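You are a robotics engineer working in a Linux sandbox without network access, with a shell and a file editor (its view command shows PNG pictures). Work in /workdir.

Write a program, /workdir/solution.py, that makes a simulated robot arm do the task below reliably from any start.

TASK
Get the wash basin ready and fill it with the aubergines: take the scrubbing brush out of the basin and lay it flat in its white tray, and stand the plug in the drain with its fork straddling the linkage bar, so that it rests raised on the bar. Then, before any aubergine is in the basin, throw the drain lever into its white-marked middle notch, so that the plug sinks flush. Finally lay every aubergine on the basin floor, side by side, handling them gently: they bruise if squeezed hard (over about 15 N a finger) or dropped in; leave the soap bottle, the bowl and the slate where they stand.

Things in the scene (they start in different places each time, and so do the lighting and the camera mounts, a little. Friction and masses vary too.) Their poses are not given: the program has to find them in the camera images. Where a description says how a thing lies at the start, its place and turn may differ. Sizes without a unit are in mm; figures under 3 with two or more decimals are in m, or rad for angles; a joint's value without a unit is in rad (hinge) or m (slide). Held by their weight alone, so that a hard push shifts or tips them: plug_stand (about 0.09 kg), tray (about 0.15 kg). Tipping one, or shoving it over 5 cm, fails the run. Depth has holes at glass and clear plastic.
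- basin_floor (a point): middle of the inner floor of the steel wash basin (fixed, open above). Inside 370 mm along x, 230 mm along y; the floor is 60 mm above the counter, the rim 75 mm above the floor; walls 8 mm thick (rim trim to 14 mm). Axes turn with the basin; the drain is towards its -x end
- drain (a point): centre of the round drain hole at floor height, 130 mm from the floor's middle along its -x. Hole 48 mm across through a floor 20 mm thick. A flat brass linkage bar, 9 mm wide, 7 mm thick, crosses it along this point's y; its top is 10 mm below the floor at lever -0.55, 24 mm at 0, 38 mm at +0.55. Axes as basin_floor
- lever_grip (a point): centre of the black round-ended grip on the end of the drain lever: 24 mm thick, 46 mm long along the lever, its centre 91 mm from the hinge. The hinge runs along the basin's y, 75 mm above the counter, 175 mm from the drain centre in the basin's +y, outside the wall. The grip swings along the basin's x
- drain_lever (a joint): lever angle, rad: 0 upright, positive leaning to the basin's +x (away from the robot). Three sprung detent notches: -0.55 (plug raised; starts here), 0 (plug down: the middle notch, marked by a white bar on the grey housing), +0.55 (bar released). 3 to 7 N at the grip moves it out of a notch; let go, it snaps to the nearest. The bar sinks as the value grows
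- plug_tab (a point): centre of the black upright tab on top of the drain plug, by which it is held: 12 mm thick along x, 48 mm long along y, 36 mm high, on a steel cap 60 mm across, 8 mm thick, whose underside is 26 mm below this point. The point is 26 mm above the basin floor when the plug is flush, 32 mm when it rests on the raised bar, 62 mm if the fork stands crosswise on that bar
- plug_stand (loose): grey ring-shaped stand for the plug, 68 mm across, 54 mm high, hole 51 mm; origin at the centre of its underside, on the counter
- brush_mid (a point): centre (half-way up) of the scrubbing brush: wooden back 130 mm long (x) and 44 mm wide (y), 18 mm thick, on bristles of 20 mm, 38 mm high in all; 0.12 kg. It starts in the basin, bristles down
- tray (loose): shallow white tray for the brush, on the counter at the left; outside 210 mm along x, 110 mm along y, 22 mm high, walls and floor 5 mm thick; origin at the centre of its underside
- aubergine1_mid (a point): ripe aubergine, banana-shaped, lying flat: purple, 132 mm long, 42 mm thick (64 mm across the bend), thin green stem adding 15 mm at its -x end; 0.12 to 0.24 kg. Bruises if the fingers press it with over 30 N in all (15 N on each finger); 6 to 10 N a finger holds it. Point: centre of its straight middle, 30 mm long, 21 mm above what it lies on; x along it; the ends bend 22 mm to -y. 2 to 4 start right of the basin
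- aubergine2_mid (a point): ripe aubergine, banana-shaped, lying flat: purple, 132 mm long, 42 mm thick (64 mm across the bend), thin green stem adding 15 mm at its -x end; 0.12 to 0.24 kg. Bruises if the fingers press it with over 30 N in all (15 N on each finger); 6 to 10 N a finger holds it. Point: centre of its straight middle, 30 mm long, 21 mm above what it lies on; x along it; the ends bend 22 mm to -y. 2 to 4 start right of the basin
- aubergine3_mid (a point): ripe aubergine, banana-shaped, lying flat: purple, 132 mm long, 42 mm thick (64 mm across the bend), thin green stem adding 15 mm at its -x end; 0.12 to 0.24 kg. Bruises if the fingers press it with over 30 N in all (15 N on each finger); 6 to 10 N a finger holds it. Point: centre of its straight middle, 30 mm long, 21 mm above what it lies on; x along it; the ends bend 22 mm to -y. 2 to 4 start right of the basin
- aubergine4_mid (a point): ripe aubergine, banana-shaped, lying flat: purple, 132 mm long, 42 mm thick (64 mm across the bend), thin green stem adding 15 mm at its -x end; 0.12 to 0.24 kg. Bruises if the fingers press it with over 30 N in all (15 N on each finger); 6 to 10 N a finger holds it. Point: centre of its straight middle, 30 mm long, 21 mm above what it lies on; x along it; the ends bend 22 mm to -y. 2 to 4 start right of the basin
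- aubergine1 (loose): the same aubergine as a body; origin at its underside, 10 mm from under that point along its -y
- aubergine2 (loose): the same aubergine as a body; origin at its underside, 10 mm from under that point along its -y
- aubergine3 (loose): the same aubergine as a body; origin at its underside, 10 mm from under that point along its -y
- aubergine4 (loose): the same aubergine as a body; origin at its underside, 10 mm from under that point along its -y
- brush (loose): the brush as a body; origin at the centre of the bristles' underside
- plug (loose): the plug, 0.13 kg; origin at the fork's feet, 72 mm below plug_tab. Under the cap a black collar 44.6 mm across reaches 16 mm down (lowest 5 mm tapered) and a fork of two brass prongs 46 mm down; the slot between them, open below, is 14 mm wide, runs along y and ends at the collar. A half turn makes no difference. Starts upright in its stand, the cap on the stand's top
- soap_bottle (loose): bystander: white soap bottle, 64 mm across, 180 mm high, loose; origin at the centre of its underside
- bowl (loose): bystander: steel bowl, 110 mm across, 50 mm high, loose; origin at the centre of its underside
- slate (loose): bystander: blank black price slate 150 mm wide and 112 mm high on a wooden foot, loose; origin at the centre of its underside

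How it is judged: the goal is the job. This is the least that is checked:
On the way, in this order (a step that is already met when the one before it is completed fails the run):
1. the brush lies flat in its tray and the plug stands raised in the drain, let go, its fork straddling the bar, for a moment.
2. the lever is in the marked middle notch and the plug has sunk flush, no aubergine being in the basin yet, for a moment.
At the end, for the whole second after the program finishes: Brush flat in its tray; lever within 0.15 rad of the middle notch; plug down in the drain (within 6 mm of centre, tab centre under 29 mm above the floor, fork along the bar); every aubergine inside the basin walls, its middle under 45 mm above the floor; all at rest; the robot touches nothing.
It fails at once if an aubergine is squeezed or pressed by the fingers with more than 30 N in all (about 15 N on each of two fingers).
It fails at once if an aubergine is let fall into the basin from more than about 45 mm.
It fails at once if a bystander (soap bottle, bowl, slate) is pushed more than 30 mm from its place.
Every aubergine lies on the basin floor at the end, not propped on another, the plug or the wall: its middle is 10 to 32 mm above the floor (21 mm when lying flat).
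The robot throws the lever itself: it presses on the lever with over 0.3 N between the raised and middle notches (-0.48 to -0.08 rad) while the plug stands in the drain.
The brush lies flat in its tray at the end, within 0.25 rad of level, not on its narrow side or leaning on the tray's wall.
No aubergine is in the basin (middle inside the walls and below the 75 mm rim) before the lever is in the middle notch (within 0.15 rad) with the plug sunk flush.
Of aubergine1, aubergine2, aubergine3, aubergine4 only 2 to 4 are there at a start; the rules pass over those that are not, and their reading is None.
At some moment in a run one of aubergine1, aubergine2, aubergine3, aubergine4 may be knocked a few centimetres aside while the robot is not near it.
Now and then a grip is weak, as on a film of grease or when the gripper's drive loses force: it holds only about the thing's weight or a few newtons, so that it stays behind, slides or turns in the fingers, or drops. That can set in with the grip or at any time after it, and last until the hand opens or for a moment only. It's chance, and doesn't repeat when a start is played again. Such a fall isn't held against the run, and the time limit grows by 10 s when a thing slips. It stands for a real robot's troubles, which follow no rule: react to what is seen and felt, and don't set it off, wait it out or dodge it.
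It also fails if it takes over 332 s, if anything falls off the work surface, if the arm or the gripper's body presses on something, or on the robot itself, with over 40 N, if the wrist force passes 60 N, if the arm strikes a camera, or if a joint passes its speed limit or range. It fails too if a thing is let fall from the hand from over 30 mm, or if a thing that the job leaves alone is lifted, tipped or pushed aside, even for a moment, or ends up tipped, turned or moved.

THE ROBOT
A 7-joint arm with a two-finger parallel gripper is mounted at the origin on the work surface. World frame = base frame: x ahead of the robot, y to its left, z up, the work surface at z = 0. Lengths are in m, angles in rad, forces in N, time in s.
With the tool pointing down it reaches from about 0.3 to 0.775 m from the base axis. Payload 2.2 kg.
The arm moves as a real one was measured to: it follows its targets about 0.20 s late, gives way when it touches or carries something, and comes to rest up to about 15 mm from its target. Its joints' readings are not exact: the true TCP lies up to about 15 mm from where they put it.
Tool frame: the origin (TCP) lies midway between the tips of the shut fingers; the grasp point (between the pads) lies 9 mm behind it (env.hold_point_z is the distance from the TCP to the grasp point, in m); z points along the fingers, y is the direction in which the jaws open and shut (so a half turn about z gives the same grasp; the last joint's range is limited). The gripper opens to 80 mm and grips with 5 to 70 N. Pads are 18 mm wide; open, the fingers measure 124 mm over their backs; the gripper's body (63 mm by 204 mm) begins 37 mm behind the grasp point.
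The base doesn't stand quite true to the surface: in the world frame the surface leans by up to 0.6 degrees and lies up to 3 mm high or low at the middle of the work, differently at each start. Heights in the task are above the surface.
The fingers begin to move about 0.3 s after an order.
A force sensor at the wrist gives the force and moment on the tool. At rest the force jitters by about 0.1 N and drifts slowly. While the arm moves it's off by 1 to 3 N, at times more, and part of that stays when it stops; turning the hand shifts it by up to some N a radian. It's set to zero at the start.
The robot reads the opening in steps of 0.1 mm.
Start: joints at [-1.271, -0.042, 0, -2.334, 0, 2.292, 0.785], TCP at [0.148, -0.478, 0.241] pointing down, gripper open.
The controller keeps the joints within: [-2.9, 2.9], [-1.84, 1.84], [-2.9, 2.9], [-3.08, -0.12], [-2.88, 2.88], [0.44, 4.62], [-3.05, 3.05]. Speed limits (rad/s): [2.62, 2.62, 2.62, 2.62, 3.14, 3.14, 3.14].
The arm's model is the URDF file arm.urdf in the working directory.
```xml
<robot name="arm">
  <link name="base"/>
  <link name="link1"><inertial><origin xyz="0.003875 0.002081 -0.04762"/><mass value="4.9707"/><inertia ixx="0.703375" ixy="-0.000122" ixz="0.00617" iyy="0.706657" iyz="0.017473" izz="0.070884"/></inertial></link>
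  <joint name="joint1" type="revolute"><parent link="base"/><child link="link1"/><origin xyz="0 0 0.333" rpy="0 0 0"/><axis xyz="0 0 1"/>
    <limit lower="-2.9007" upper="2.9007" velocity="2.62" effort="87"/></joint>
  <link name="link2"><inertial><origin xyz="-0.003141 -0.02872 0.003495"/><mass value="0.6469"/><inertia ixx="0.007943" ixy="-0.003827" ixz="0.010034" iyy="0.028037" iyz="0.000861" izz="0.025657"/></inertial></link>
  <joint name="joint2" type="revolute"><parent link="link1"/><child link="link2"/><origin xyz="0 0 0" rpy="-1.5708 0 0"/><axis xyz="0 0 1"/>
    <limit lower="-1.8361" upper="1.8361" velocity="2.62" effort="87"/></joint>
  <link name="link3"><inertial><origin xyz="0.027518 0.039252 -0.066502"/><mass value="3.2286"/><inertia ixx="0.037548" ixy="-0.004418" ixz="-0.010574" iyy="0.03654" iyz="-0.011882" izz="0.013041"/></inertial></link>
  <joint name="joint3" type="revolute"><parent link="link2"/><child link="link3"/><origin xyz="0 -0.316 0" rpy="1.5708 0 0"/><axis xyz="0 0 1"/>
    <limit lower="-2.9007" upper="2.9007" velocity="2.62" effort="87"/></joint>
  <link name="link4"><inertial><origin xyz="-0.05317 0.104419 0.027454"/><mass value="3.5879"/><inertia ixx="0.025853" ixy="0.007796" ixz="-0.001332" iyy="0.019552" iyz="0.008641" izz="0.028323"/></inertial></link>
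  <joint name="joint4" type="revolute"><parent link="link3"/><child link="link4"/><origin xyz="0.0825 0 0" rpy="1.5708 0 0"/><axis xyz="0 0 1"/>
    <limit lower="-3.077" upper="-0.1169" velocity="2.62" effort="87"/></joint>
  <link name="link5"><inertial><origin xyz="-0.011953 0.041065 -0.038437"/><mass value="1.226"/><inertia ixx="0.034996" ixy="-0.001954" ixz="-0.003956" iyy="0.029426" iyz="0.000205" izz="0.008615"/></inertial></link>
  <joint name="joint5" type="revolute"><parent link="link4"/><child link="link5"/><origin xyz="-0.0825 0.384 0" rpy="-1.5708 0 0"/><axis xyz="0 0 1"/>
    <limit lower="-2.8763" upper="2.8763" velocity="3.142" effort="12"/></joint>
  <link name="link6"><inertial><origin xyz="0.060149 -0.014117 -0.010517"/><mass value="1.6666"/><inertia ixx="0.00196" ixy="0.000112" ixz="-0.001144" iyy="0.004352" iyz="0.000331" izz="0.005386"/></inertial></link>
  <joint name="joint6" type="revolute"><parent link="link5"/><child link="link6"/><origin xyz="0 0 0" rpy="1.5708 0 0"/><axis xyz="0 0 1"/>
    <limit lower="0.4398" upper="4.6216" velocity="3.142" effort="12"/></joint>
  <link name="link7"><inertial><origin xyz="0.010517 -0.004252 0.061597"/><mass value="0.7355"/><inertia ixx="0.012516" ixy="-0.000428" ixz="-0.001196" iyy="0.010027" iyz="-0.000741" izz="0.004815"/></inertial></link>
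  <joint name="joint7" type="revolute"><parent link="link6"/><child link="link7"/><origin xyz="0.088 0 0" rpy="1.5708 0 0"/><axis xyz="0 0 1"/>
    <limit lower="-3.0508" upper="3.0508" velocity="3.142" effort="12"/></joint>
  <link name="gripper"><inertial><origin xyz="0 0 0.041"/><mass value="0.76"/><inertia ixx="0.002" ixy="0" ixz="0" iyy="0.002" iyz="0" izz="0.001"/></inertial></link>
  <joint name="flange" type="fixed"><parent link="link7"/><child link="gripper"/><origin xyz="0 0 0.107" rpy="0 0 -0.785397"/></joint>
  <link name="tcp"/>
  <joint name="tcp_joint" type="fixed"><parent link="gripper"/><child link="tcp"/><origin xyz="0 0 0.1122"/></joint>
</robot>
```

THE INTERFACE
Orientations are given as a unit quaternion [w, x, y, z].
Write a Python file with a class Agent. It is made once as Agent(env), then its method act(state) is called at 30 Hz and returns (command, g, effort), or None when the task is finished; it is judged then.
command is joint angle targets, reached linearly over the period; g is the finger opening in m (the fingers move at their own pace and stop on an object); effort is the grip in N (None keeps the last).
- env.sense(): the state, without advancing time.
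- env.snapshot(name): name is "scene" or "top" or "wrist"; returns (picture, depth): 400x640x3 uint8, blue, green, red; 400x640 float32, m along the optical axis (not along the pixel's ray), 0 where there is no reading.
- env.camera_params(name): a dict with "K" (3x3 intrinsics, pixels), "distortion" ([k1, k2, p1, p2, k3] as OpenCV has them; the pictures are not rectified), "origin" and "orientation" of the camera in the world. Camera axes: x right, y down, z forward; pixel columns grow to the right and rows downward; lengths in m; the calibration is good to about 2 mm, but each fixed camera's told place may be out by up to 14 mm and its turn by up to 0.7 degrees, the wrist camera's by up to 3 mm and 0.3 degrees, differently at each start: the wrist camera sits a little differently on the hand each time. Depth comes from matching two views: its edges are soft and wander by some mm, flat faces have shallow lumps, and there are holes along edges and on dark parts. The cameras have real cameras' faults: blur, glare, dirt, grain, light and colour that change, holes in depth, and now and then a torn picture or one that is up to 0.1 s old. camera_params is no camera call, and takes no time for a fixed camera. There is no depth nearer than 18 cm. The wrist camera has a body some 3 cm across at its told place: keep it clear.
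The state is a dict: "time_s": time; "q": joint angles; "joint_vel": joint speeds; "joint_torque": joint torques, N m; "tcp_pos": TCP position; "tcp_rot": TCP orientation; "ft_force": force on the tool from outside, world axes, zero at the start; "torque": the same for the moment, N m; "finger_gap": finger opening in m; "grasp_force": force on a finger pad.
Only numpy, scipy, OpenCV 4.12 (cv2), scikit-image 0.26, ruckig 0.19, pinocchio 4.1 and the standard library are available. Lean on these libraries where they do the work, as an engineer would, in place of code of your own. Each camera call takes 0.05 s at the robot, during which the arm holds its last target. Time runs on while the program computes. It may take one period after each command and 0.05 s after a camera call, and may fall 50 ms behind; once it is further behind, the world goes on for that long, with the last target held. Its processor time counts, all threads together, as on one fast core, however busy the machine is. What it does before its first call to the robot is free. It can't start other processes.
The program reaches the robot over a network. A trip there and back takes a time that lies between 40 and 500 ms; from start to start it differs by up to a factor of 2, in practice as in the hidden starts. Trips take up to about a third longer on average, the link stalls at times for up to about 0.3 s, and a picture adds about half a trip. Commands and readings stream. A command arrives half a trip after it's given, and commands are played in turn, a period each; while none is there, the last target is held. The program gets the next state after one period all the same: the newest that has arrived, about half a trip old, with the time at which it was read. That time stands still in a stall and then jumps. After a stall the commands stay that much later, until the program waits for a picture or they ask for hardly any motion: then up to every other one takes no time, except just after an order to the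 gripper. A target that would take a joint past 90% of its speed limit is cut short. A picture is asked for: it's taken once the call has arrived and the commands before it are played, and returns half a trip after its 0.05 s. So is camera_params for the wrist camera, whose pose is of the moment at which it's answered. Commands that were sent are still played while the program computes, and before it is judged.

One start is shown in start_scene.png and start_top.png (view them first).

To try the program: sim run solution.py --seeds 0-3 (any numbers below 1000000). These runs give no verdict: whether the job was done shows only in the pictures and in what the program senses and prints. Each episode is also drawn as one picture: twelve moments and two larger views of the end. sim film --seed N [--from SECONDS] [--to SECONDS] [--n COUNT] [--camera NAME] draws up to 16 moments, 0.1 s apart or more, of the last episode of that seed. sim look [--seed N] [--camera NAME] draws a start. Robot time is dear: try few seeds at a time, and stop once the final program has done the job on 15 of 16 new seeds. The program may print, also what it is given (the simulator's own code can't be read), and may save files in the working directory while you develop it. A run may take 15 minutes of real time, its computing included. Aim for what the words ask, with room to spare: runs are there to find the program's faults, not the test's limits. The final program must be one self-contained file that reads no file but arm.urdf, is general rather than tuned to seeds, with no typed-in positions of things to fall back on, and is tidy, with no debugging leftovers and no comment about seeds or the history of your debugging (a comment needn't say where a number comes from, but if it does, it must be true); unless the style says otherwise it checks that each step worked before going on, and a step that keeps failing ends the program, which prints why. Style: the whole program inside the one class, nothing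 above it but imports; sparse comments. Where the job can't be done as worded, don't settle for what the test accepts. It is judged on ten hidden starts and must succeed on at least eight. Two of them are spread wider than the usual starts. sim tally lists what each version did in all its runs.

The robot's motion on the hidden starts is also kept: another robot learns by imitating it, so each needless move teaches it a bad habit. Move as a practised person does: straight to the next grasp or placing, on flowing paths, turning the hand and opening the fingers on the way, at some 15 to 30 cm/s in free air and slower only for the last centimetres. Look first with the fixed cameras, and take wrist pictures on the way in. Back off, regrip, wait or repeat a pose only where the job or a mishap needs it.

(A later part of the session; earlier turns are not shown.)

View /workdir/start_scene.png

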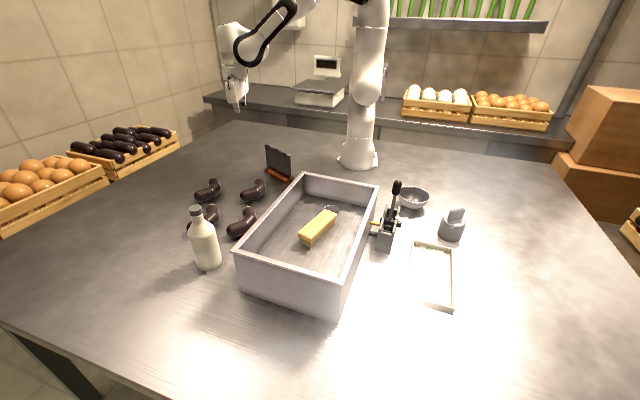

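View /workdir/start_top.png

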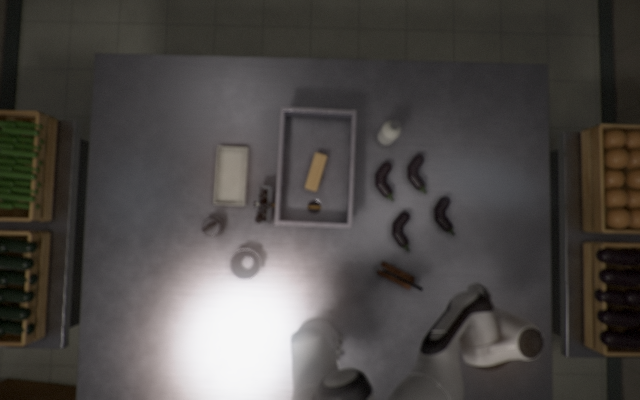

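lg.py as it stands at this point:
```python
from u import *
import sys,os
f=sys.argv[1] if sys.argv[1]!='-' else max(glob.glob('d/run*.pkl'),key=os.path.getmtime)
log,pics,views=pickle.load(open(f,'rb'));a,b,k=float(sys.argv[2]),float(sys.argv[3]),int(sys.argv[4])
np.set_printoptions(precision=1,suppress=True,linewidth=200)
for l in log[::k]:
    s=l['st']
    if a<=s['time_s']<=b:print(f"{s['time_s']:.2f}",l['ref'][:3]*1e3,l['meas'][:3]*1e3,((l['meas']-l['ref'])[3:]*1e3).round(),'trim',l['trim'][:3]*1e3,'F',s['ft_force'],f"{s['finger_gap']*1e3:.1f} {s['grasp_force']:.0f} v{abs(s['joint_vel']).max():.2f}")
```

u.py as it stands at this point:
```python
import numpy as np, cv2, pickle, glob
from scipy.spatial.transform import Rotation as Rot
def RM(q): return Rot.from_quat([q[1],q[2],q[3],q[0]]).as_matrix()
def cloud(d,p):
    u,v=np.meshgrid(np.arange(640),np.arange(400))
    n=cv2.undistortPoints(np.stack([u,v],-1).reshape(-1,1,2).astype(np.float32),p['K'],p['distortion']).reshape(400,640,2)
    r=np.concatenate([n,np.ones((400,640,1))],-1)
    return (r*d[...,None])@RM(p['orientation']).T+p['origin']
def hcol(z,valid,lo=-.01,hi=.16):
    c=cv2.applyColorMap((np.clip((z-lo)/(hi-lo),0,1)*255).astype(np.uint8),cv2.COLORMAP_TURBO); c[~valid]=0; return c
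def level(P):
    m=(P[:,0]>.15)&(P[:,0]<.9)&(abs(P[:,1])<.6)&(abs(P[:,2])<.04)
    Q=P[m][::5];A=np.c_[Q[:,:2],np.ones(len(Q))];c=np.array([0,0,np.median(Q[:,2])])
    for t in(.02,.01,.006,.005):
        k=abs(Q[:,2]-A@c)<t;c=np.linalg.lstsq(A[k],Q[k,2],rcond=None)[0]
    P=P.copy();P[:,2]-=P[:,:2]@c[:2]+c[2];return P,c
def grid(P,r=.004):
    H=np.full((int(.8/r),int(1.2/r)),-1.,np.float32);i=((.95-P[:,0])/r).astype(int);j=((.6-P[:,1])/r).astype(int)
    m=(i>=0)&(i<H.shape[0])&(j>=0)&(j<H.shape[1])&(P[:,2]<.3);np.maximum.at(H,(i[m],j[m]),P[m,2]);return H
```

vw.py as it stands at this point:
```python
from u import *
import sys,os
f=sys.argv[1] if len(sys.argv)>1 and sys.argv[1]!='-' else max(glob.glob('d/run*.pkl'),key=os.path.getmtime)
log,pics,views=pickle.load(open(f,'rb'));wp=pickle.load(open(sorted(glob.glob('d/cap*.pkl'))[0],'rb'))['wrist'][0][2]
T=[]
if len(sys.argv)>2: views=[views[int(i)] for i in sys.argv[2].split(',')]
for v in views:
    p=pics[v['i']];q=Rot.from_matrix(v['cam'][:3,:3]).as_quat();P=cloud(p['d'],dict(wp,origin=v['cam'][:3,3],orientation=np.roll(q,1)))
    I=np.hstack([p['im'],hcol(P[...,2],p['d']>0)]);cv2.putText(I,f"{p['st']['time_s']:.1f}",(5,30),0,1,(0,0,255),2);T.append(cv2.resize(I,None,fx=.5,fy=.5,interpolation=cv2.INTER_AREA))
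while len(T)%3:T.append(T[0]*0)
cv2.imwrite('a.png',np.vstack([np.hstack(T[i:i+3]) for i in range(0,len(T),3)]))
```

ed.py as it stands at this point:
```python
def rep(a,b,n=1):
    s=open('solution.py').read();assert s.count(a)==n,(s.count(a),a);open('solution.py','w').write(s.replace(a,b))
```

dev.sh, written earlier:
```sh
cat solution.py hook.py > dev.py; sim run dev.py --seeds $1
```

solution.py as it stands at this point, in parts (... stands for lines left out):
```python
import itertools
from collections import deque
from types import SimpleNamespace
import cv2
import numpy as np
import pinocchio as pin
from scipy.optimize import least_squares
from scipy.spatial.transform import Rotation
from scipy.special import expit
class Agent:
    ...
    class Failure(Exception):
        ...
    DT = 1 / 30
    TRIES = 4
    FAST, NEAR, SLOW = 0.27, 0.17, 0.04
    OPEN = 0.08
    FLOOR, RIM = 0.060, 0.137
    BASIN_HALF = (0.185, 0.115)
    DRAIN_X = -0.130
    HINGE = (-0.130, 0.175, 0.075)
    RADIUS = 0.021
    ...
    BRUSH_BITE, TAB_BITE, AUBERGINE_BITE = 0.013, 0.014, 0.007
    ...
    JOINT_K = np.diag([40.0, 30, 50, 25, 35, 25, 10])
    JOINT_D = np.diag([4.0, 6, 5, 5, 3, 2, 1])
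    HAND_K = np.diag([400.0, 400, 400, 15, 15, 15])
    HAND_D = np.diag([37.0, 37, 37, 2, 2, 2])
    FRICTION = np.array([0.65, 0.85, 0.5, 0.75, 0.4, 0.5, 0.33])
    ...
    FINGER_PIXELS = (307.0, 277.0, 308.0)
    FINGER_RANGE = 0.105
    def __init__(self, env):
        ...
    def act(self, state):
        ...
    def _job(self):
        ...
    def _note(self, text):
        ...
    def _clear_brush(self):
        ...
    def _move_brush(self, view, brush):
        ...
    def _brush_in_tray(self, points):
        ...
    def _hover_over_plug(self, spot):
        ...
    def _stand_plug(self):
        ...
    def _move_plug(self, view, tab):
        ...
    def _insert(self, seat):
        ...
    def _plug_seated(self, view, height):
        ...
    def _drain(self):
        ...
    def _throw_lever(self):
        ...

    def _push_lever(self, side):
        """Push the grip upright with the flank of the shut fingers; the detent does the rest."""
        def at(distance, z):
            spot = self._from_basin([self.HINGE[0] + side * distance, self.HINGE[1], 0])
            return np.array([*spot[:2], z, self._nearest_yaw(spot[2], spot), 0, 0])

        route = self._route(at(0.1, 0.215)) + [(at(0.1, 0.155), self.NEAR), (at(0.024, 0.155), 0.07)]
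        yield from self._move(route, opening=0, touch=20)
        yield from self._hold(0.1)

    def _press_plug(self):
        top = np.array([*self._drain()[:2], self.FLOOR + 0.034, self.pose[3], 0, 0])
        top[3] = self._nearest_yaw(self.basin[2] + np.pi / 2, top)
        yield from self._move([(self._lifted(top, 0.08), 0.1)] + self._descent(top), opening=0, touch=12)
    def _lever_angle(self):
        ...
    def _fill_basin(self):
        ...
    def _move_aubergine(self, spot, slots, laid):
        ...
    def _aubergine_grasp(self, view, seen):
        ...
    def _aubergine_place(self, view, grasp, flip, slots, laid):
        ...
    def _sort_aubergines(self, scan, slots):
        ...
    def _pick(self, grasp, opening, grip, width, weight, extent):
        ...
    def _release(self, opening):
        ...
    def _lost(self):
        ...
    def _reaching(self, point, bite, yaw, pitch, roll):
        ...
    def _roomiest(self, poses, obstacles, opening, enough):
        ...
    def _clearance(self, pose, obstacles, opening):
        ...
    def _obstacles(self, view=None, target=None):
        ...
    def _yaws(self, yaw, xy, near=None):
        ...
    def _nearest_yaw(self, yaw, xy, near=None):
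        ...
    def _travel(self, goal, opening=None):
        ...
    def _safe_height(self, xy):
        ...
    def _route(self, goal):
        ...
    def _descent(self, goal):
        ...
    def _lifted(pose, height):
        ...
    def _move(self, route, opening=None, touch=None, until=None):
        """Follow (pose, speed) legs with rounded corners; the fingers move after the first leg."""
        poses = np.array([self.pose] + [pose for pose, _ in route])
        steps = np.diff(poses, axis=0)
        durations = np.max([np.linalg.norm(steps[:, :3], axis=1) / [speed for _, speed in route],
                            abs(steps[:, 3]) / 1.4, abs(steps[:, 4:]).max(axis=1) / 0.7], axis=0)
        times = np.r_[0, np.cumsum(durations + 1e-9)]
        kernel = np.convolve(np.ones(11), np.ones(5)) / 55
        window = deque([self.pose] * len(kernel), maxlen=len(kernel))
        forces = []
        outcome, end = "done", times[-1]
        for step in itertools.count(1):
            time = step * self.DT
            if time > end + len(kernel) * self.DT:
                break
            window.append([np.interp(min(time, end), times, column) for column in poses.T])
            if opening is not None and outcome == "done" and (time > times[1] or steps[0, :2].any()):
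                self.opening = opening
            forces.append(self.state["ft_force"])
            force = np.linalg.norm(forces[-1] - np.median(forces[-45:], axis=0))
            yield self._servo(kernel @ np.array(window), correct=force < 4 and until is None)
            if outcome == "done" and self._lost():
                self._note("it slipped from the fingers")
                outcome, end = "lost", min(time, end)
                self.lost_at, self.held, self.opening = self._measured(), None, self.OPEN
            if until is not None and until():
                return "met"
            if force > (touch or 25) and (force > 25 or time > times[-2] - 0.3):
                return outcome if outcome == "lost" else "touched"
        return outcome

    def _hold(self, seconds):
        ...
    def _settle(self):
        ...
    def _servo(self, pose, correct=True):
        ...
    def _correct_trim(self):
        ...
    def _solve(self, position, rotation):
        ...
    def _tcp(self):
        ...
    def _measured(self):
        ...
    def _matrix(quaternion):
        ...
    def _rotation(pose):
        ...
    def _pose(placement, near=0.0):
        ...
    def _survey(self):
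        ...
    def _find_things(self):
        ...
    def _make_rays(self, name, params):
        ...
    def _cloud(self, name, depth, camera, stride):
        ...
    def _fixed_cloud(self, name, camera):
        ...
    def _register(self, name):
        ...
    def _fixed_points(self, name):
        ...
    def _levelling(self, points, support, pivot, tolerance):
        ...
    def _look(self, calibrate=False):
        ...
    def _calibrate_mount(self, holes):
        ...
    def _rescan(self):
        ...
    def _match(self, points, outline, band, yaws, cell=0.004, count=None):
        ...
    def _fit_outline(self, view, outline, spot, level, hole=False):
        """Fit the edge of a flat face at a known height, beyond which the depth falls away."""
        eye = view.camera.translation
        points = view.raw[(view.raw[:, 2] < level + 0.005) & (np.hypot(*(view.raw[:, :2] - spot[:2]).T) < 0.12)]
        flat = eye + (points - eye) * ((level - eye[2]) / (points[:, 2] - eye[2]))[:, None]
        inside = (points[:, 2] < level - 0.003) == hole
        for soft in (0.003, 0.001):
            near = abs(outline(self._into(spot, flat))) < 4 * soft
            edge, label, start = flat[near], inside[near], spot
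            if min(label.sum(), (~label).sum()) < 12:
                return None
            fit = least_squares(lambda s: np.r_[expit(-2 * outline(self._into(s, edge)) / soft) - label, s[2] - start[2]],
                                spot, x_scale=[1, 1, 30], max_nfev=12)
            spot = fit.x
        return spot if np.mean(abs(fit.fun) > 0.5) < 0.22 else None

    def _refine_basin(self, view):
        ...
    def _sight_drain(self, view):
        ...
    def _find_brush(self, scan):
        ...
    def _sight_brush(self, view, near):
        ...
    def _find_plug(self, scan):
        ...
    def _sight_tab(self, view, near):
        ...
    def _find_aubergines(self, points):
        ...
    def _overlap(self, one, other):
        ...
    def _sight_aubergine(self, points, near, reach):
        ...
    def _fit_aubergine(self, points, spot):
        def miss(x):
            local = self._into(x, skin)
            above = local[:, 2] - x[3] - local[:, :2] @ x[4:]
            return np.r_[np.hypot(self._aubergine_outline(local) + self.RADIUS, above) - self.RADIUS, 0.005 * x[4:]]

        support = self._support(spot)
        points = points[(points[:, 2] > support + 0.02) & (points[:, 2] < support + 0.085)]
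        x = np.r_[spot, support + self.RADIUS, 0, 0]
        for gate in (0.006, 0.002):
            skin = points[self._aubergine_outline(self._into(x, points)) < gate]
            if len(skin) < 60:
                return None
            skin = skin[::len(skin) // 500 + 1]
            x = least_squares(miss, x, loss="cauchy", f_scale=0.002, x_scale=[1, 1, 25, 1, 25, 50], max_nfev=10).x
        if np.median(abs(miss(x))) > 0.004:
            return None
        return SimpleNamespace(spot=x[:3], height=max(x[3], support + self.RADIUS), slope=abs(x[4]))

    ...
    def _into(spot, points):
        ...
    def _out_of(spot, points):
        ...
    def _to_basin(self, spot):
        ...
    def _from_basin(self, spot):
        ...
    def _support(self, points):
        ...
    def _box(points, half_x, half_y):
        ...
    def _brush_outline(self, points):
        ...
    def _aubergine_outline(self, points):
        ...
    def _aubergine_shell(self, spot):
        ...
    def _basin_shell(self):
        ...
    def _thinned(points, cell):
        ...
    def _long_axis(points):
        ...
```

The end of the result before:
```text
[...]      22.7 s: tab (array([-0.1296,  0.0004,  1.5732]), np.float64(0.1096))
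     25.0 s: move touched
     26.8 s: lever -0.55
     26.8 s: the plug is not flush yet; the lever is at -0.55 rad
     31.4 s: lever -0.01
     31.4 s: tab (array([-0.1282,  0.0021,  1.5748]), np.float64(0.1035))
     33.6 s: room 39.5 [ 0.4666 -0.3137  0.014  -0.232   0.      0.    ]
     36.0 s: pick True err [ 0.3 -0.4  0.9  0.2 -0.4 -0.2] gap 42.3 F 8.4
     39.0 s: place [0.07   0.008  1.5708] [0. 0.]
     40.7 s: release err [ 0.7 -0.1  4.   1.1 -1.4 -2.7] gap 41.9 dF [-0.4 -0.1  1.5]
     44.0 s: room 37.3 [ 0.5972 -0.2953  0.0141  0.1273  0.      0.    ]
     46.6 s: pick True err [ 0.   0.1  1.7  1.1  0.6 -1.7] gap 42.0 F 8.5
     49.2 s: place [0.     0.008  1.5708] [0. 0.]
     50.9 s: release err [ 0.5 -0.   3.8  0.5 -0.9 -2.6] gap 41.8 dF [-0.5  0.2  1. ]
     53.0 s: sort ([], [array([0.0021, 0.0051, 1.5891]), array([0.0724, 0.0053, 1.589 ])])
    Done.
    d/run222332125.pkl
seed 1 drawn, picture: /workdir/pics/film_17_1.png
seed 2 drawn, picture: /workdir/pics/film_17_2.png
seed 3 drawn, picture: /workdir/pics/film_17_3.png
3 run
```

```bash
cd /workdir; python3 lg.py d/run222332125.pkl 23.8 25.8 2; python3 lg.py d/run222332125.pkl 27.5 30.5 3; cat > rp.py <<'E'
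from u import *
import pinocchio as pin
from types import SimpleNamespace as NS
from solution import Agent
np.set_printoptions(precision=4,suppress=True,linewidth=200)
wp=pickle.load(open(sorted(glob.glob('d/cap*.pkl'))[0],'rb'))['wrist'][0][2]
a=Agent(None);a._make_rays('wrist',wp);a.lens=wp['K']
def view(run,k):
    log,pics,views=run;v=views[k];p=pics[v['i']];cam=pin.SE3(v['cam']);P,s=a._cloud('wrist',p['d'],cam,2);a.basin=v['basin'].copy();a.mount=pin.SE3(v['mount'])
    return NS(points=P[s],raw=P,camera=cam,depth=p['d'],im=p['im'],pose=v['pose'])
def load(f):return pickle.load(open(f,'rb'))
E
cat > t.py <<'E'
from rp import *
import solution
ls=solution.least_squares
def L(*x,**k):
    r=ls(*x,**k);print('  ls',x[1],r.x,r.nfev,np.mean(abs(r.fun)>.5),len(r.fun));return r
solution.least_squares=L
for f in['d/run222304710.pkl','d/run222303660.pkl','d/run222332125.pkl']:
    r=load(f);v=view(r,0);print(a._match(v.points,a._brush_outline,(.027,.054),np.arange(-.8,.8,.06)),v.pose);print(a._sight_brush(v,v.pose[[0,1,3]]))
E
python3 t.py; python3 vw.py d/run222304710.pkl 0,1,2
```

View /workdir/a.png

```text
23.83 [415.6 156.9 215.7] [433.5 125.4 216.7] [276.   7.  -9.] trim [0.2 0.4 3.3] F [-0.   1.1 -0.3] 9.4 0 v1.65
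23.90 [410.  166.1 214.2] [427.5 135.1 216.5] [271.   6. -10.] trim [0.2 0.4 3.3] F [0.1 0.9 0.5] 3.1 0 v1.67
23.97 [405.4 173.7 211.1] [421.5 144.8 216.3] [249.   5. -10.] trim [0.3 0.5 3.3] F [-0.4 -0.2  0. ] 0.8 0 v1.68
24.02 [401.9 179.4 205.9] [416.3 153.5 216. ] [221.   4. -10.] trim [0.3 0.6 3.3] F [0.9 1.5 0.4] 0.5 0 v1.66
24.09 [399.5 183.3 198.7] [410.6 162.9 215. ] [171.   3. -10.] trim [0.4 0.7 3.3] F [-0.5  0.9 -0.2] 0.5 0 v1.51
24.16 [398.3 185.3 189.7] [405.6 171.1 212.5] [116.   2. -10.] trim [0.5 0.8 3.2] F [-1.  -0.1  0.1] 0.5 0 v1.25
24.23 [398.3 186.  179.9] [401.2 178.1 207.1] [ 60.   2. -10.] trim [0.5 0.9 3.2] F [-0.8  0.9  1. ] 0.5 0 v0.90
24.30 [399.2 186.1 171. ] [398.3 182.4 200.1] [23.  2. -8.] trim [0.7 1.  3.1] F [-1.1  0.9  0.5] 0.5 0 v0.57
24.37 [401.  186.2 164. ] [396.5 184.9 191.1] [ 2.  4. -4.] trim [0.8 1.  3.1] F [-0.6  0.1  0.2] 0.5 0 v0.45
24.43 [403.6 186.2 159.1] [395.9 185.9 182.2] [-4.  5. -1.] trim [1.  1.  3.1] F [-1.5  0.3  0.3] 0.5 0 v0.47
24.49 [407.1 186.3 156.3] [396.5 186.1 172.7] [-4.  5.  1.] trim [1.3 1.  3.1] F [-1.5  0.2 -0.1] 0.5 0 v0.41
24.57 [411.3 186.4 155.2] [398.7 185.9 164.2] [-2.  4.  3.] trim [1.5 1.  3.2] F [-1.3  0.3 -0.5] 0.5 0 v0.33
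24.62 [415.9 186.6 155. ] [401.3 185.8 159.7] [-1.  3.  4.] trim [1.7 1.1 3.3] F [-0.8  0.1 -0.8] 0.5 0 v0.28
24.69 [420.6 186.7 155. ] [405.2 185.8 156.6] [0. 1. 4.] trim [1.8 1.1 3.4] F [-0.3 -0.4 -0.4] 0.5 0 v0.23
24.77 [425.3 186.8 155. ] [410.5 186.1 155.6] [ 1. -1.  4.] trim [1.8 1.2 3.4] F [-0.4 -0.4 -0.6] 0.5 0 v0.21
24.82 [429.9 186.9 155. ] [414.5 186.4 155.8] [ 2. -3.  5.] trim [1.8 1.2 3.3] F [-0.5  0.5 -0.4] 0.5 0 v0.22
24.90 [434.6 187.1 155. ] [420.8 187.  156.4] [ 2. -5.  5.] trim [1.8 1.2 3.2] F [-0.3  0.2  0.2] 0.5 0 v0.21
24.97 [436.9 187.1 155. ] [422.5 187.1 157. ] [2. 3. 1.] trim [1.8 1.2 3.2] F [-7.7 -1.   2.1] 0.5 4 v0.25
25.02 [436.9 187.1 155. ] [422.8 187.  157.1] [ 4.  9. -2.] trim [1.8 1.2 3.2] F [-11.5  -0.8   7. ] 0.5 6 v0.17
25.10 [436.9 187.1 155.5] [423.2 187.  157.4] [ 6. 16. -6.] trim [1.8 1.1 2.9] F [-13.8  -1.    7.3] 0.5 7 v0.16
25.15 [436.9 187.1 157.7] [423.4 187.1 157.7] [ 7. 19. -8.] trim [1.8 1.1 2.5] F [-10.8  -2.3   5.7] 0.5 6 v0.06
25.22 [436.9 187.1 162.3] [423.4 187.  157.8] [ 7. 19. -8.] trim [1.8 1.1 2.5] F [-7.3  0.1  3.5] 0.5 4 v0.01
25.30 [436.9 187.1 169.7] [423.8 187.  158.1] [ 6. 17. -8.] trim [2.2 1.1 2.1] F [-8.6 -0.6  3.6] 0.5 4 v0.03
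25.37 [437.2 186.5 179.2] [424.1 187.  158.6] [ 6. 16. -7.] trim [2.2 1.1 2.1] F [-4.4  0.7 -3.3] 0.5 2 v0.02
25.43 [438.1 184.1 189.7] [424.7 186.9 159.5] [ 6. 14. -7.] trim [2.2 1.1 2.1] F [-5.4  0.5 -5.3] 0.5 2 v0.06
25.50 [440.1 178.9 199.4] [425.  186.4 162.1] [ 5. 14. -8.] trim [2.2 1.1 2.1] F [-6.  -0.2 -6.2] 0.5 2 v0.15
25.57 [443.2 170.5 207.1] [425.9 185.5 167.6] [  4.  13. -11.] trim [2.2 1.1 2.1] F [-4.6  0.3 -3.7] 0.5 1 v0.31
25.63 [447.5 159.1 212.2] [430.3 183.5 177.8] [  2.   6. -11.] trim [2.4 1.2 2.2] F [-0.5  0.6 -0.8] 0.5 0 v0.33
25.69 [453.  144.8 214.9] [436.2 179.8 189. ] [ 1. -3. -9.] trim [2.4 1.2 2.2] F [-0.3  0.5  0.9] 0.5 0 v0.39
25.76 [459.1 128.6 216. ] [442.7 172.3 200.7] [-1. -9. -7.] trim [2.4 1.2 2.2] F [-0.8  2.1  1.5] 1.6 0 v0.36
27.53 [446.3 107.  217.3] [475.6  61.4 217.5] [ 9.  5. -2.] trim [1.2 1.3 3.4] F [-0.2 -0.6 -1.4] 62.6 0 v0.48
27.64 [432.2 130.  216.6] [460.3  86.3 217.2] [ 9.  5. -2.] trim [1.1 1.3 3.4] F [-0.6  0.  -0.3] 51.9 0 v0.51
27.73 [418.8 151.9 215.2] [447.5 106.6 216.9] [ 8.  4. -2.] trim [1.  1.2 3.5] F [-0.3 -0.1  0.2] 42.7 0 v0.50
27.84 [408.2 169.2 210.5] [432.7 129.9 216.4] [ 7.  3. -2.] trim [1.  1.2 3.5] F [-0.5  0.1 -0.1] 31.9 0 v0.51
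27.93 [401.4 180.3 201.3] [420.4 149.5 215.5] [ 6.  2. -2.] trim [1.  1.2 3.5] F [ 0.9  1.  -0.9] 22.7 0 v0.50
28.03 [398.4 185.3 188. ] [408.9 167.7 211.9] [ 4.  2. -1.] trim [1.  1.2 3.4] F [-1.5  1.4 -0.2] 12.7 0 v0.40
28.14 [398.8 186.1 173.6] [400.6 180.2 202.8] [ 2.  2. -1.] trim [1.1 1.2 3.3] F [-0.2  0.8 -0.6] 2.6 0 v0.34
28.24 [401.4 186.2 163. ] [397.  185.2 189.5] [-1.  3.  2.] trim [1.3 1.1 3.3] F [-1.1  0.3 -0.9] 0.5 0 v0.46
28.33 [405.9 186.3 157. ] [396.8 186.  175.7] [-5.  5.  6.] trim [1.6 1.1 3.3] F [-1.2  0.7  0. ] 0.5 0 v0.43
28.44 [412.1 186.5 155.1] [399.8 185.7 163.2] [-7.  4.  9.] trim [1.8 1.2 3.3] F [-0.2  0.  -1. ] 0.5 0 v0.32
28.54 [419.1 186.7 155. ] [404.7 186.  157.1] [-6.  2. 10.] trim [2.  1.2 3.5] F [-0.4 -0.  -1.2] 0.5 0 v0.23
28.63 [426.1 186.8 155. ] [410.9 186.6 155.7] [-5. -0.  9.] trim [2.  1.2 3.4] F [-1.  -0.2 -1.3] 0.5 0 v0.21
28.74 [433.1 187.  155. ] [419.2 187.6 156.3] [-4. -4.  9.] trim [2.  1.1 3.3] F [-0.6 -0.  -0.2] 0.5 0 v0.22
28.84 [440.1 187.2 155. ] [422.8 187.8 156.9] [-3.  4.  4.] trim [2.  1.  3.2] F [-8.9 -0.3  3.4] 0.5 4 v0.23
28.93 [447.1 187.4 155. ] [423.3 187.8 157.2] [-0. 13. -1.] trim [2.  1.  3.2] F [-12.6  -1.3   6.3] 0.5 6 v0.16
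29.03 [454.1 187.6 155. ] [424.1 187.8 157.7] [ 1. 21. -5.] trim [2.  1.  3.2] F [-15.   -2.    7.7] 0.5 7 v0.13
29.14 [461.  187.8 155. ] [426.4 187.9 159.2] [ 1. 27. -8.] trim [2.  1.  3.2] F [-17.3  -2.   10.8] 0.5 8 v0.13
29.24 [466.9 188.  155. ] [432.9 188.1 163.1] [-1. 22. -8.] trim [2.  1.  3.2] F [-10.9  -1.7   9.5] 0.5 5 v0.23
29.34 [471.  188.1 155. ] [445.4 188.7 167.7] [-2.  7. -3.] trim [2.  1.  3.2] F [-5.4 -1.7  6.5] 0.5 3 v0.32
29.44 [473.2 188.1 155. ] [457.  188.9 167.7] [-4.  1.  0.] trim [2.  0.9 2.5] F [-1.7  0.4  2.6] 0.5 1 v0.29
29.53 [473.8 188.1 155. ] [464.5 188.7 164.2] [-6.  3.  1.] trim [2.1 0.7 1.5] F [-0.9 -0.   0.4] 0.5 0 v0.26
29.64 [473.8 188.1 155. ] [469.9 188.5 158.8] [-7.  6.  1.] trim [2.1 0.7 1.2] F [-0.2  0.1 -1. ] 0.5 0 v0.20
29.73 [473.8 188.1 155.5] [472.2 188.9 154.7] [-7.  4.  3.] trim [2.1 0.6 1.1] F [ 0.   0.4 -0.3] 0.5 0 v0.13
29.84 [473.8 188.1 159.7] [472.3 189.  152.4] [-6.  4.  3.] trim [2.1 0.4 1.5] F [-0.3  0.2 -0.2] 0.5 0 v0.01
29.93 [473.8 188.1 169.7] [472.4 189.  152.5] [-6.  3.  3.] trim [2.2 0.2 2. ] F [-0.4  0.1 -0.6] 0.5 0 v0.02
30.03 [474.1 186.6 184.4] [473.3 189.2 155.8] [-4. -1.  4.] trim [2.3 0.1 2.2] F [-0.3  0.5 -0.6] 0.5 0 v0.13
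30.14 [475.3 179.4 199.4] [474.7 189.2 166.2] [-1. -6.  3.] trim [ 2.3 -0.1  2.2] F [-0.2  0.4 -1. ] 0.5 0 v0.30
30.23 [477.6 165.  210. ] [475.6 187.8 179.7] [ 2. -8. -1.] trim [ 2.1 -0.2  2.2] F [-1.2  0.5 -0.1] 0.5 0 v0.40
30.34 [481.2 143.5 215. ] [477.6 180.4 197.1] [  3. -10.  -6.] trim [ 1.8 -0.2  2.2] F [-0.9  0.8  0.9] 0.5 0 v0.37
30.43 [485.5 117.5 216.4] [479.7 168.3 207.4] [  3. -10.  -9.] trim [ 1.6 -0.1  2.3] F [-0.2  0.   0.6] 3.2 0 v0.36
(array([ 0.605 ,  0.0917, -0.38  ]), np.float32(0.97334224)) [ 0.5969  0.1048  0.2421 -0.2971  0.0178 -0.0039]
  ls [ 0.6072  0.0917 -0.3571] [ 0.6088  0.0908 -0.3481] 7 0.08388888888888889 5400
  ls [ 0.6088  0.0908 -0.3481] [ 0.6081  0.0912 -0.3497] 12 0.2469478357380688 1802
None
(array([0.5909, 0.009 , 0.46  ]), np.float32(0.94655406)) [0.6005 0.0161 0.2413 0.4454 0.0234 0.0142]
  ls [0.5931 0.0091 0.4454] [0.5967 0.0119 0.4436] 6 0.07874974629592044 4927
  ls [0.5967 0.0119 0.4436] [0.5961 0.0119 0.442 ] 12 0.22195121951219512 1640
None
(array([0.6474, 0.0133, 0.28  ]), np.float32(0.9629539)) [ 0.6453 -0.0008  0.2413  0.2958  0.0314  0.0118]
  ls [0.645  0.0105 0.2958] [0.6497 0.0114 0.2862] 6 0.07511825922421948 5285
  ls [0.6497 0.0114 0.2862] [0.6491 0.0112 0.2866] 12 0.2072480181200453 1766
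namespace(spot=array([0.6491, 0.0112, 0.2866]), top=np.float64(0.09789632008780315))
```

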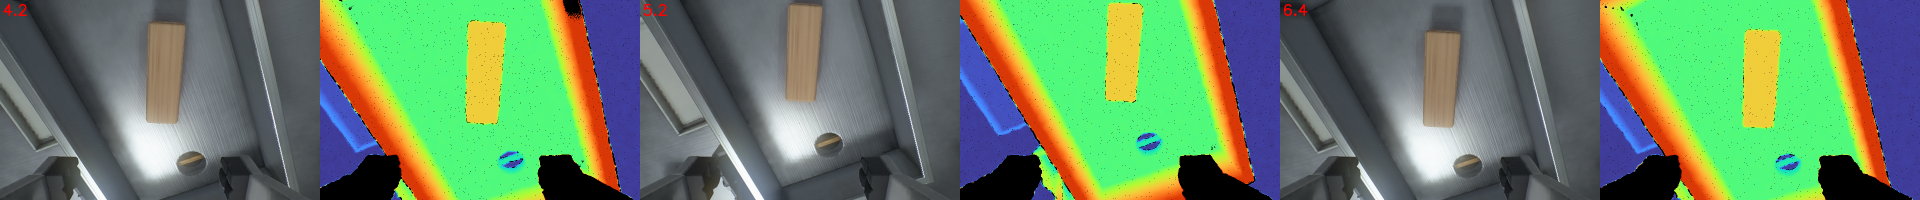

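```bash
cd /workdir; cat > e2.py <<'E'
from ed import rep
rep('''        for soft in (0.003, 0.001):
            near = abs(outline(self._into(spot, flat))) < 4 * soft
            edge, label, start = flat[near], inside[near], spot
            if min(label.sum(), (~label).sum()) < 12:
                return None
            fit = least_squares(lambda s: np.r_[expit(-2 * outline(self._into(s, edge)) / soft) - label, s[2] - start[2]],
                                spot, x_scale=[1, 1, 30], max_nfev=12)
            spot = fit.x
        return spot if np.mean(abs(fit.fun) > 0.5) < 0.22 else None
''','''
        def miss(x):
            share = expit(-2 * (outline(self._into(x, edge)) - x[3]) / soft)
            return np.r_[share - label, x[2] - spot[2], 500 * x[3]]

        # The fourth unknown lets soft depth edges grow or shrink the outline.
        x = np.r_[spot, 0]
        for soft in (0.003, 0.001):
            near = abs(outline(self._into(x, flat)) - x[3]) < 4 * soft
            edge, label = flat[near], inside[near]
            if min(label.sum(), (~label).sum()) < 12:
                return None
            x = least_squares(miss, x, x_scale=[1, 1, 30, 1], max_nfev=10).x
        return x[:3] if np.mean(abs(miss(x)) > 0.5) < 0.2 and abs(x[3]) < 0.004 else None
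''')
rep('''        route = self._route(at(0.1, 0.215)) + [(at(0.1, 0.155), self.NEAR), (at(0.024, 0.155), 0.07)]
        yield from self._move(route, opening=0, touch=20)
''','''        arc = [(at(0.1, 0.15), self.NEAR), (at(0.074, 0.15), 0.055), (at(0.048, 0.165), 0.055), (at(0.024, 0.165), 0.07)]
        yield from self._move(self._route(at(0.1, 0.215)) + arc, opening=0)
''')
rep("force = np.linalg.norm(forces[-1] - np.median(forces[-45:], axis=0))","force = np.linalg.norm(np.median(forces[-3:], axis=0) - np.median(forces[-60:], axis=0))")
rep("if force > (touch or 25) and (force > 25 or time > times[-2] - 0.3):","if force > (touch if touch and time > times[-2] - 0.3 else 28):")
E
python3 e2.py; python3 t.py; sh dev.sh 1,2,4
```

```text
(array([ 0.605 ,  0.0917, -0.38  ]), np.float32(0.97334224)) [ 0.5969  0.1048  0.2421 -0.2971  0.0178 -0.0039]
  ls [ 0.6072  0.0917 -0.3571  0.    ] [ 0.6098  0.0905 -0.3456 -0.0022] 10 0.017959637104239954 5401
  ls [ 0.6098  0.0905 -0.3456 -0.0022] [ 0.6098  0.0904 -0.345  -0.0022] 7 0.05782710280373832 1712
namespace(spot=array([ 0.6098,  0.0904, -0.345 ]), top=np.float64(0.09773369902022991))
(array([0.5909, 0.009 , 0.46  ]), np.float32(0.94655406)) [0.6005 0.0161 0.2413 0.4454 0.0234 0.0142]
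  ls [0.5931 0.0091 0.4454 0.    ] [ 0.5975  0.0122  0.4452 -0.0021] 10 0.018262987012987012 4928
  ls [ 0.5975  0.0122  0.4452 -0.0021] [ 0.5976  0.0122  0.4455 -0.0021] 7 0.05631067961165048 1545
namespace(spot=array([0.5976, 0.0122, 0.4455]), top=np.float64(0.09778168191028429))
(array([0.6474, 0.0133, 0.28  ]), np.float32(0.9629539)) [ 0.6453 -0.0008  0.2413  0.2958  0.0314  0.0118]
  ls [0.645  0.0105 0.2958 0.    ] [ 0.6506  0.0117  0.2859 -0.0019] 10 0.01835035944003027 5286
  ls [ 0.6506  0.0117  0.2859 -0.0019] [ 0.6506  0.0118  0.2861 -0.0019] 7 0.056074766355140186 1712
namespace(spot=array([0.6506, 0.0118, 0.2861]), top=np.float64(0.09789632008780315))
seed 1: ran (85.33 s, 0.49 s of it while the program computed)
  peaks (forces smoothed over 0.04 s; joint_speed as a share of its limit): {'wrist_N': 10.33, 'joint_speed': 0.56}
  printed:
      4.2 s: mount [0.2148 2.1616 1.1201]
      4.2 s: room 8.3 [ 0.6091  0.0885  0.0849 -0.3445  0.     -0.16  ]
      6.7 s: pick True err [-0.4  0.   0.5 -0.3  0.2  0.6] gap 44.7 F 29.5
      6.7 s: room 9.8 [ 0.6228  0.3403  0.0301  0.0933  0.     -0.1   ]
      9.7 s: release err [ 1.2  0.8  6.7  1.5 -1.2  1.1] gap 44.7 dF [-0.9 -0.7  3. ]
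     12.6 s: tab (array([-0.1502,  0.3626,  1.2261]), np.float64(0.0975))
     12.6 s: room 101.1 [0.3885 0.4499 0.0835 1.3194 0.     0.    ]
     14.9 s: pick True err [-0.3 -0.1  1.4 -0.9 -0.9  1.1] gap 11.6 F 44.8
     17.9 s: drain [-0.1304  0.0021  0.    ]
     20.8 s: release err [ 0.3  0.3  1.8 -0.5  0.9 -0.5] gap 11.6 dF [-0.9  0.   1.5]
     22.7 s: tab (array([-0.1294,  0.0004,  1.5688]), np.float64(0.1095))
     27.9 s: lever -0.01
     27.9 s: tab (array([-0.1281,  0.0008,  1.5543]), np.float64(0.1033))
     30.1 s: room 35.9 [ 0.377  -0.2451  0.014   0.3333  0.      0.    ]
     32.6 s: pick True err [ 0.5 -0.3  1.4  0.4 -1.2 -0.1] gap 41.8 F 9.3
     35.8 s: place [0.064  0.008  1.5708] [0. 0.]
     37.6 s: release err [ 0.4  0.2  5.1  0.  -3.4 -3.2] gap 41.8 dF [-0.1  0.1  1.7]
     40.8 s: room 36.1 [ 0.5597 -0.2635  0.014  -0.2021  0.      0.    ]
     43.3 s: pick True err [ 0.  -0.3  1.3  1.1 -0.1 -1.2] gap 41.8 F 9.6
     46.2 s: place [-0.003   0.008   1.5708] [0. 0.]
     48.3 s: release err [ 0.6  0.3  5.5 -0.9 -3.3 -3.6] gap 41.8 dF [-0.6 -0.2  2.5]
     52.1 s: room 38.2 [ 0.3682 -0.3727  0.014  -0.0252  0.      0.    ]
     54.6 s: pick True err [ 0.1 -0.2  1.4  0.5 -0.1 -0.9] gap 41.8 F 9.3
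     55.2 s: it slipped from the fingers
     55.7 s: move lost
     57.1 s: sort ([array([-0.2464, -0.4559, -0.1081]), array([-0.0812, -0.52  , -0.3899])], [array([-0.0143,  0.0133,  1.6326]), array([0.0583, 0.0064, 1.6383])])
     57.1 s: 2 of 4 aubergines lie in the basin, 2 found elsewhere
     58.6 s: room 36.8 [ 0.3694 -0.3746  0.014  -0.0179  0.      0.    ]
     61.2 s: pick True err [ 0.5 -0.7  1.1  0.7 -0.3 -1.3] gap 41.8 F 9.1
     61.7 s: it slipped from the fingers
     62.2 s: move lost
     63.6 s: sort ([array([-0.2464, -0.4584, -0.0976]), array([-0.0774, -0.5203, -0.4081])], [array([-0.0135,  0.0192,  1.5383]), array([0.057 , 0.0087, 1.6542])])
     63.6 s: 2 of 4 aubergines lie in the basin, 2 found elsewhere
     65.2 s: room 35.7 [ 0.3703 -0.3765  0.014  -0.0106  0.      0.    ]
     67.7 s: pick True err [ 0.2 -0.3  1.1  0.4  0.7 -2.1] gap 41.8 F 9.5
     71.2 s: place [-0.076   0.008   1.5708] [0. 0.]
     73.7 s: release err [ 1.   0.4  6.5 -1.2 -2.6 -5. ] gap 41.8 dF [ 0.5 -0.   0.1]
     77.6 s: room 36.8 [ 0.5628 -0.4458  0.014  -0.2912  0.      0.    ]
     80.1 s: pick True err [ 0.1 -0.2  1.2 -1.3  0.8 -1.7] gap 41.8 F 9.3
    Stopped: no room for another aubergine on the basin floor
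    d/run222472890.pkl
seed 2: ran (61.86 s, 0.38 s of it while the program computed)
  peaks (forces smoothed over 0.04 s; joint_speed as a share of its limit): {'wrist_N': 10.64, 'joint_speed': 0.57}
  printed:
      3.9 s: mount [ 1.6318 -0.1469  0.0397]
      3.9 s: room 7.0 [ 0.5986  0.0114  0.0849  0.448   0.     -0.12  ]
      6.4 s: pick True err [-0.6  0.2  0.2  0.  -0.1 -1.2] gap 44.5 F 29.6
      6.4 s: room 64.4 [ 0.6396  0.3371  0.03   -0.0645  0.      0.    ]
      9.5 s: release err [ 1.5  0.1  9.1 -1.  -1.1  0.3] gap 44.4 dF [-1.4 -0.6  4.1]
     12.3 s: tab (array([-0.1535,  0.2924,  1.3785]), np.float64(0.0975))
     12.3 s: room 48.0 [0.4581 0.3288 0.0835 1.2639 0.     0.    ]
     14.5 s: pick True err [-0.3  0.   1.3 -0.6 -1.8  1.3] gap 11.6 F 45.0
     17.3 s: drain [-0.1303  0.0011  0.    ]
     20.2 s: release err [-0.1  0.2  1.9 -0.3 -0.2 -0.2] gap 11.6 dF [-1.7 -0.   3. ]
     22.1 s: tab (array([-0.1293,  0.0003,  1.5679]), np.float64(0.1094))
     27.3 s: lever -0.02
     27.3 s: tab (array([-0.1285, -0.0001,  1.5505]), np.float64(0.1033))
     29.6 s: room 13.1 [ 0.665  -0.2477  0.0141 -0.1195 -0.12    0.    ]
     32.2 s: pick True err [-0.4 -0.2  1.   0.2  1.2 -1.4] gap 42.0 F 8.5
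     35.1 s: place [0.07   0.008  1.5708] [-0.12  0.  ]
     36.8 s: release err [ 0.2  0.1  3.6 -3.7 -0.1 -1.7] gap 41.8 dF [ 0.4 -0.2  0.1]
     40.0 s: room 20.8 [ 0.6167 -0.3539  0.014  -0.1979  0.      0.    ]
     42.5 s: pick True err [ 0.2 -0.3  1.5 -0.2  0.6 -1.5] gap 42.1 F 8.5
     45.5 s: place [0.     0.008  1.5708] [0. 0.]
     47.1 s: release err [ 0.6 -0.1  4.1  0.2 -0.2 -2.8] gap 41.9 dF [-0.2  0.1  0.2]
     50.6 s: room 36.9 [ 0.4878 -0.4319  0.014   0.0015  0.      0.    ]
     53.1 s: pick True err [ 0.1 -0.1  1.1 -1.8  1.1 -1.1] gap 41.8 F 9.5
     56.3 s: place [-0.07    0.008   1.5708] [0. 0.]
     58.0 s: release err [ 0.8  0.   3.6  0.2 -1.  -3.2] gap 41.8 dF [-0.1 -0.1  0.8]
     60.1 s: room -5.5 [ 0.6293  0.046   0.0744  1.4131 -0.12    0.3   ]
     60.1 s: room -6.4 [ 0.6317  0.0439  0.0741  1.4131  0.12   -0.1   ]
     60.1 s: sort ([], [array([-0.0667,  0.0078,  1.5716]), array([0.0505, 0.0303, 1.5271]), array([-0.0005,  0.0062,  1.8044])])
    Done.
    d/run222438407.pkl
seed 4: ran (83.57 s, 0.68 s of it while the program computed)
  peaks (forces smoothed over 0.04 s; joint_speed as a share of its limit): {'wrist_N': 9.44, 'joint_speed': 0.58}
  printed:
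      4.4 s: mount [-1.3041  0.344  -1.6392]
      4.4 s: room 7.0 [0.6959 0.0391 0.0852 0.4491 0.     0.2   ]
      6.8 s: pick True err [ 0.  -0.1  0.8 -1.   0.4 -0.8] gap 45.2 F 29.3
      6.8 s: room 24.4 [0.6348 0.3331 0.03   0.0881 0.     0.    ]
     10.0 s: release err [ 1.9  0.6 11.4 -6.5 -3.3  3. ] gap 45.1 dF [-0.7 -1.7  5.4]
     12.6 s: tab (array([-0.2423,  0.3173,  1.3572]), np.float64(0.098))
     12.6 s: room 55.4 [0.4522 0.3436 0.084  1.2453 0.     0.    ]
     14.8 s: pick True err [-0.4  0.   1.1 -0.3 -1.9  1.9] gap 11.6 F 45.0
     17.7 s: drain [-0.13    0.0015  0.    ]
     20.5 s: release err [ 0.4  0.5  2.6 -0.1  0.3 -0.1] gap 11.6 dF [-2.3  0.4  4.2]
     22.3 s: tab (array([-0.1292,  0.0007,  1.574 ]), np.float64(0.1097))
     27.4 s: lever -0.03
     27.4 s: tab (array([-0.1284,  0.0017,  1.5715]), np.float64(0.1037))
     29.3 s: room 9.2 [ 0.5909 -0.2303  0.0142  0.1741 -0.12    0.1   ]
     31.7 s: pick True err [ 0.1 -0.2  1.3  0.1  0.9 -0.7] gap 41.7 F 12.1
     34.6 s: place [0.064  0.008  1.5708] [-0.12  0.1 ]
     36.4 s: release err [ 0.5 -0.9  8.9 -2.8  2.3 -5.6] gap 41.8 dF [-0.2  0.1  3.1]
     38.6 s: sort ([array([-0.2143, -0.3909,  0.1313]), array([-0.0299, -0.3691,  0.1761]), array([-0.238 , -0.2778,  0.0591])], [array([0.0676, 0.0051, 1.6031])])
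     38.6 s: 1 of 4 aubergines lie in the basin, 3 found elsewhere
     41.6 s: room 16.4 [ 0.4151 -0.3761  0.0142  0.0086  0.      0.    ]
     44.1 s: pick True err [ 0.2 -0.3  1.7 -0.4 -0.2 -0.7] gap 41.8 F 9.6
     47.4 s: place [-0.003   0.008   1.5708] [0. 0.]
     49.5 s: release err [ 0.6 -0.1  6.7  0.3 -4.  -3.8] gap 41.8 dF [ 0.1 -0.1  1.5]
     52.6 s: room 36.2 [ 0.6062 -0.3723  0.0141  0.0795  0.      0.    ]
     55.0 s: pick True err [ 0.1 -0.1  1.7 -1.2  1.4 -1.4] gap 41.8 F 9.6
     55.5 s: it slipped from the fingers
     56.0 s: move lost
     57.6 s: sort ([array([-0.0049, -0.3806,  0.1966]), array([-0.2205, -0.2849, -0.0037])], [array([-0.0064,  0.0038,  1.5649]), array([0.0588, 0.0031, 1.6049])])
     57.6 s: 2 of 4 aubergines lie in the basin, 2 found elsewhere
     59.0 s: room 36.9 [ 0.6101 -0.3768  0.0141  0.0792  0.      0.    ]
     61.5 s: pick True err [-0.1 -0.2  1.3  1.   2.6 -3.3] gap 41.8 F 9.6
     62.0 s: it slipped from the fingers
     62.5 s: move lost
     63.8 s: sort ([array([-0.0022, -0.3836,  0.2094]), array([-0.2212, -0.2846,  0.004 ])], [array([-0.0069,  0.004 ,  1.5703]), array([0.0586, 0.0031, 1.598 ])])
     63.8 s: 2 of 4 aubergines lie in the basin, 2 found elsewhere
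     65.2 s: room 35.9 [ 0.6124 -0.3802  0.014   0.0889  0.      0.    ]
     67.7 s: pick True err [-0.1 -0.3  1.1  2.6  2.3 -2.9] gap 41.8 F 9.7
     70.9 s: place [-0.07    0.008   1.5708] [0. 0.]
     73.4 s: release err [ 0.   0.4  6.3 -2.9 -5.8 -3.3] gap 41.8 dF [0.3 0.5 0.8]
     76.6 s: room 37.7 [ 0.4056 -0.2575  0.0141 -0.1085  0.      0.    ]
     79.0 s: pick True err [ 0.2 -0.2  1.9 -0.1 -0.9 -0.4] gap 41.8 F 9.4
    Stopped: no room for another aubergine on the basin floor
    d/run222473258.pkl
seed 1 drawn, picture: /workdir/pics/film_20_1.png
seed 2 drawn, picture: /workdir/pics/film_20_2.png
seed 4 drawn, picture: /workdir/pics/film_20_4.png
3 run
```

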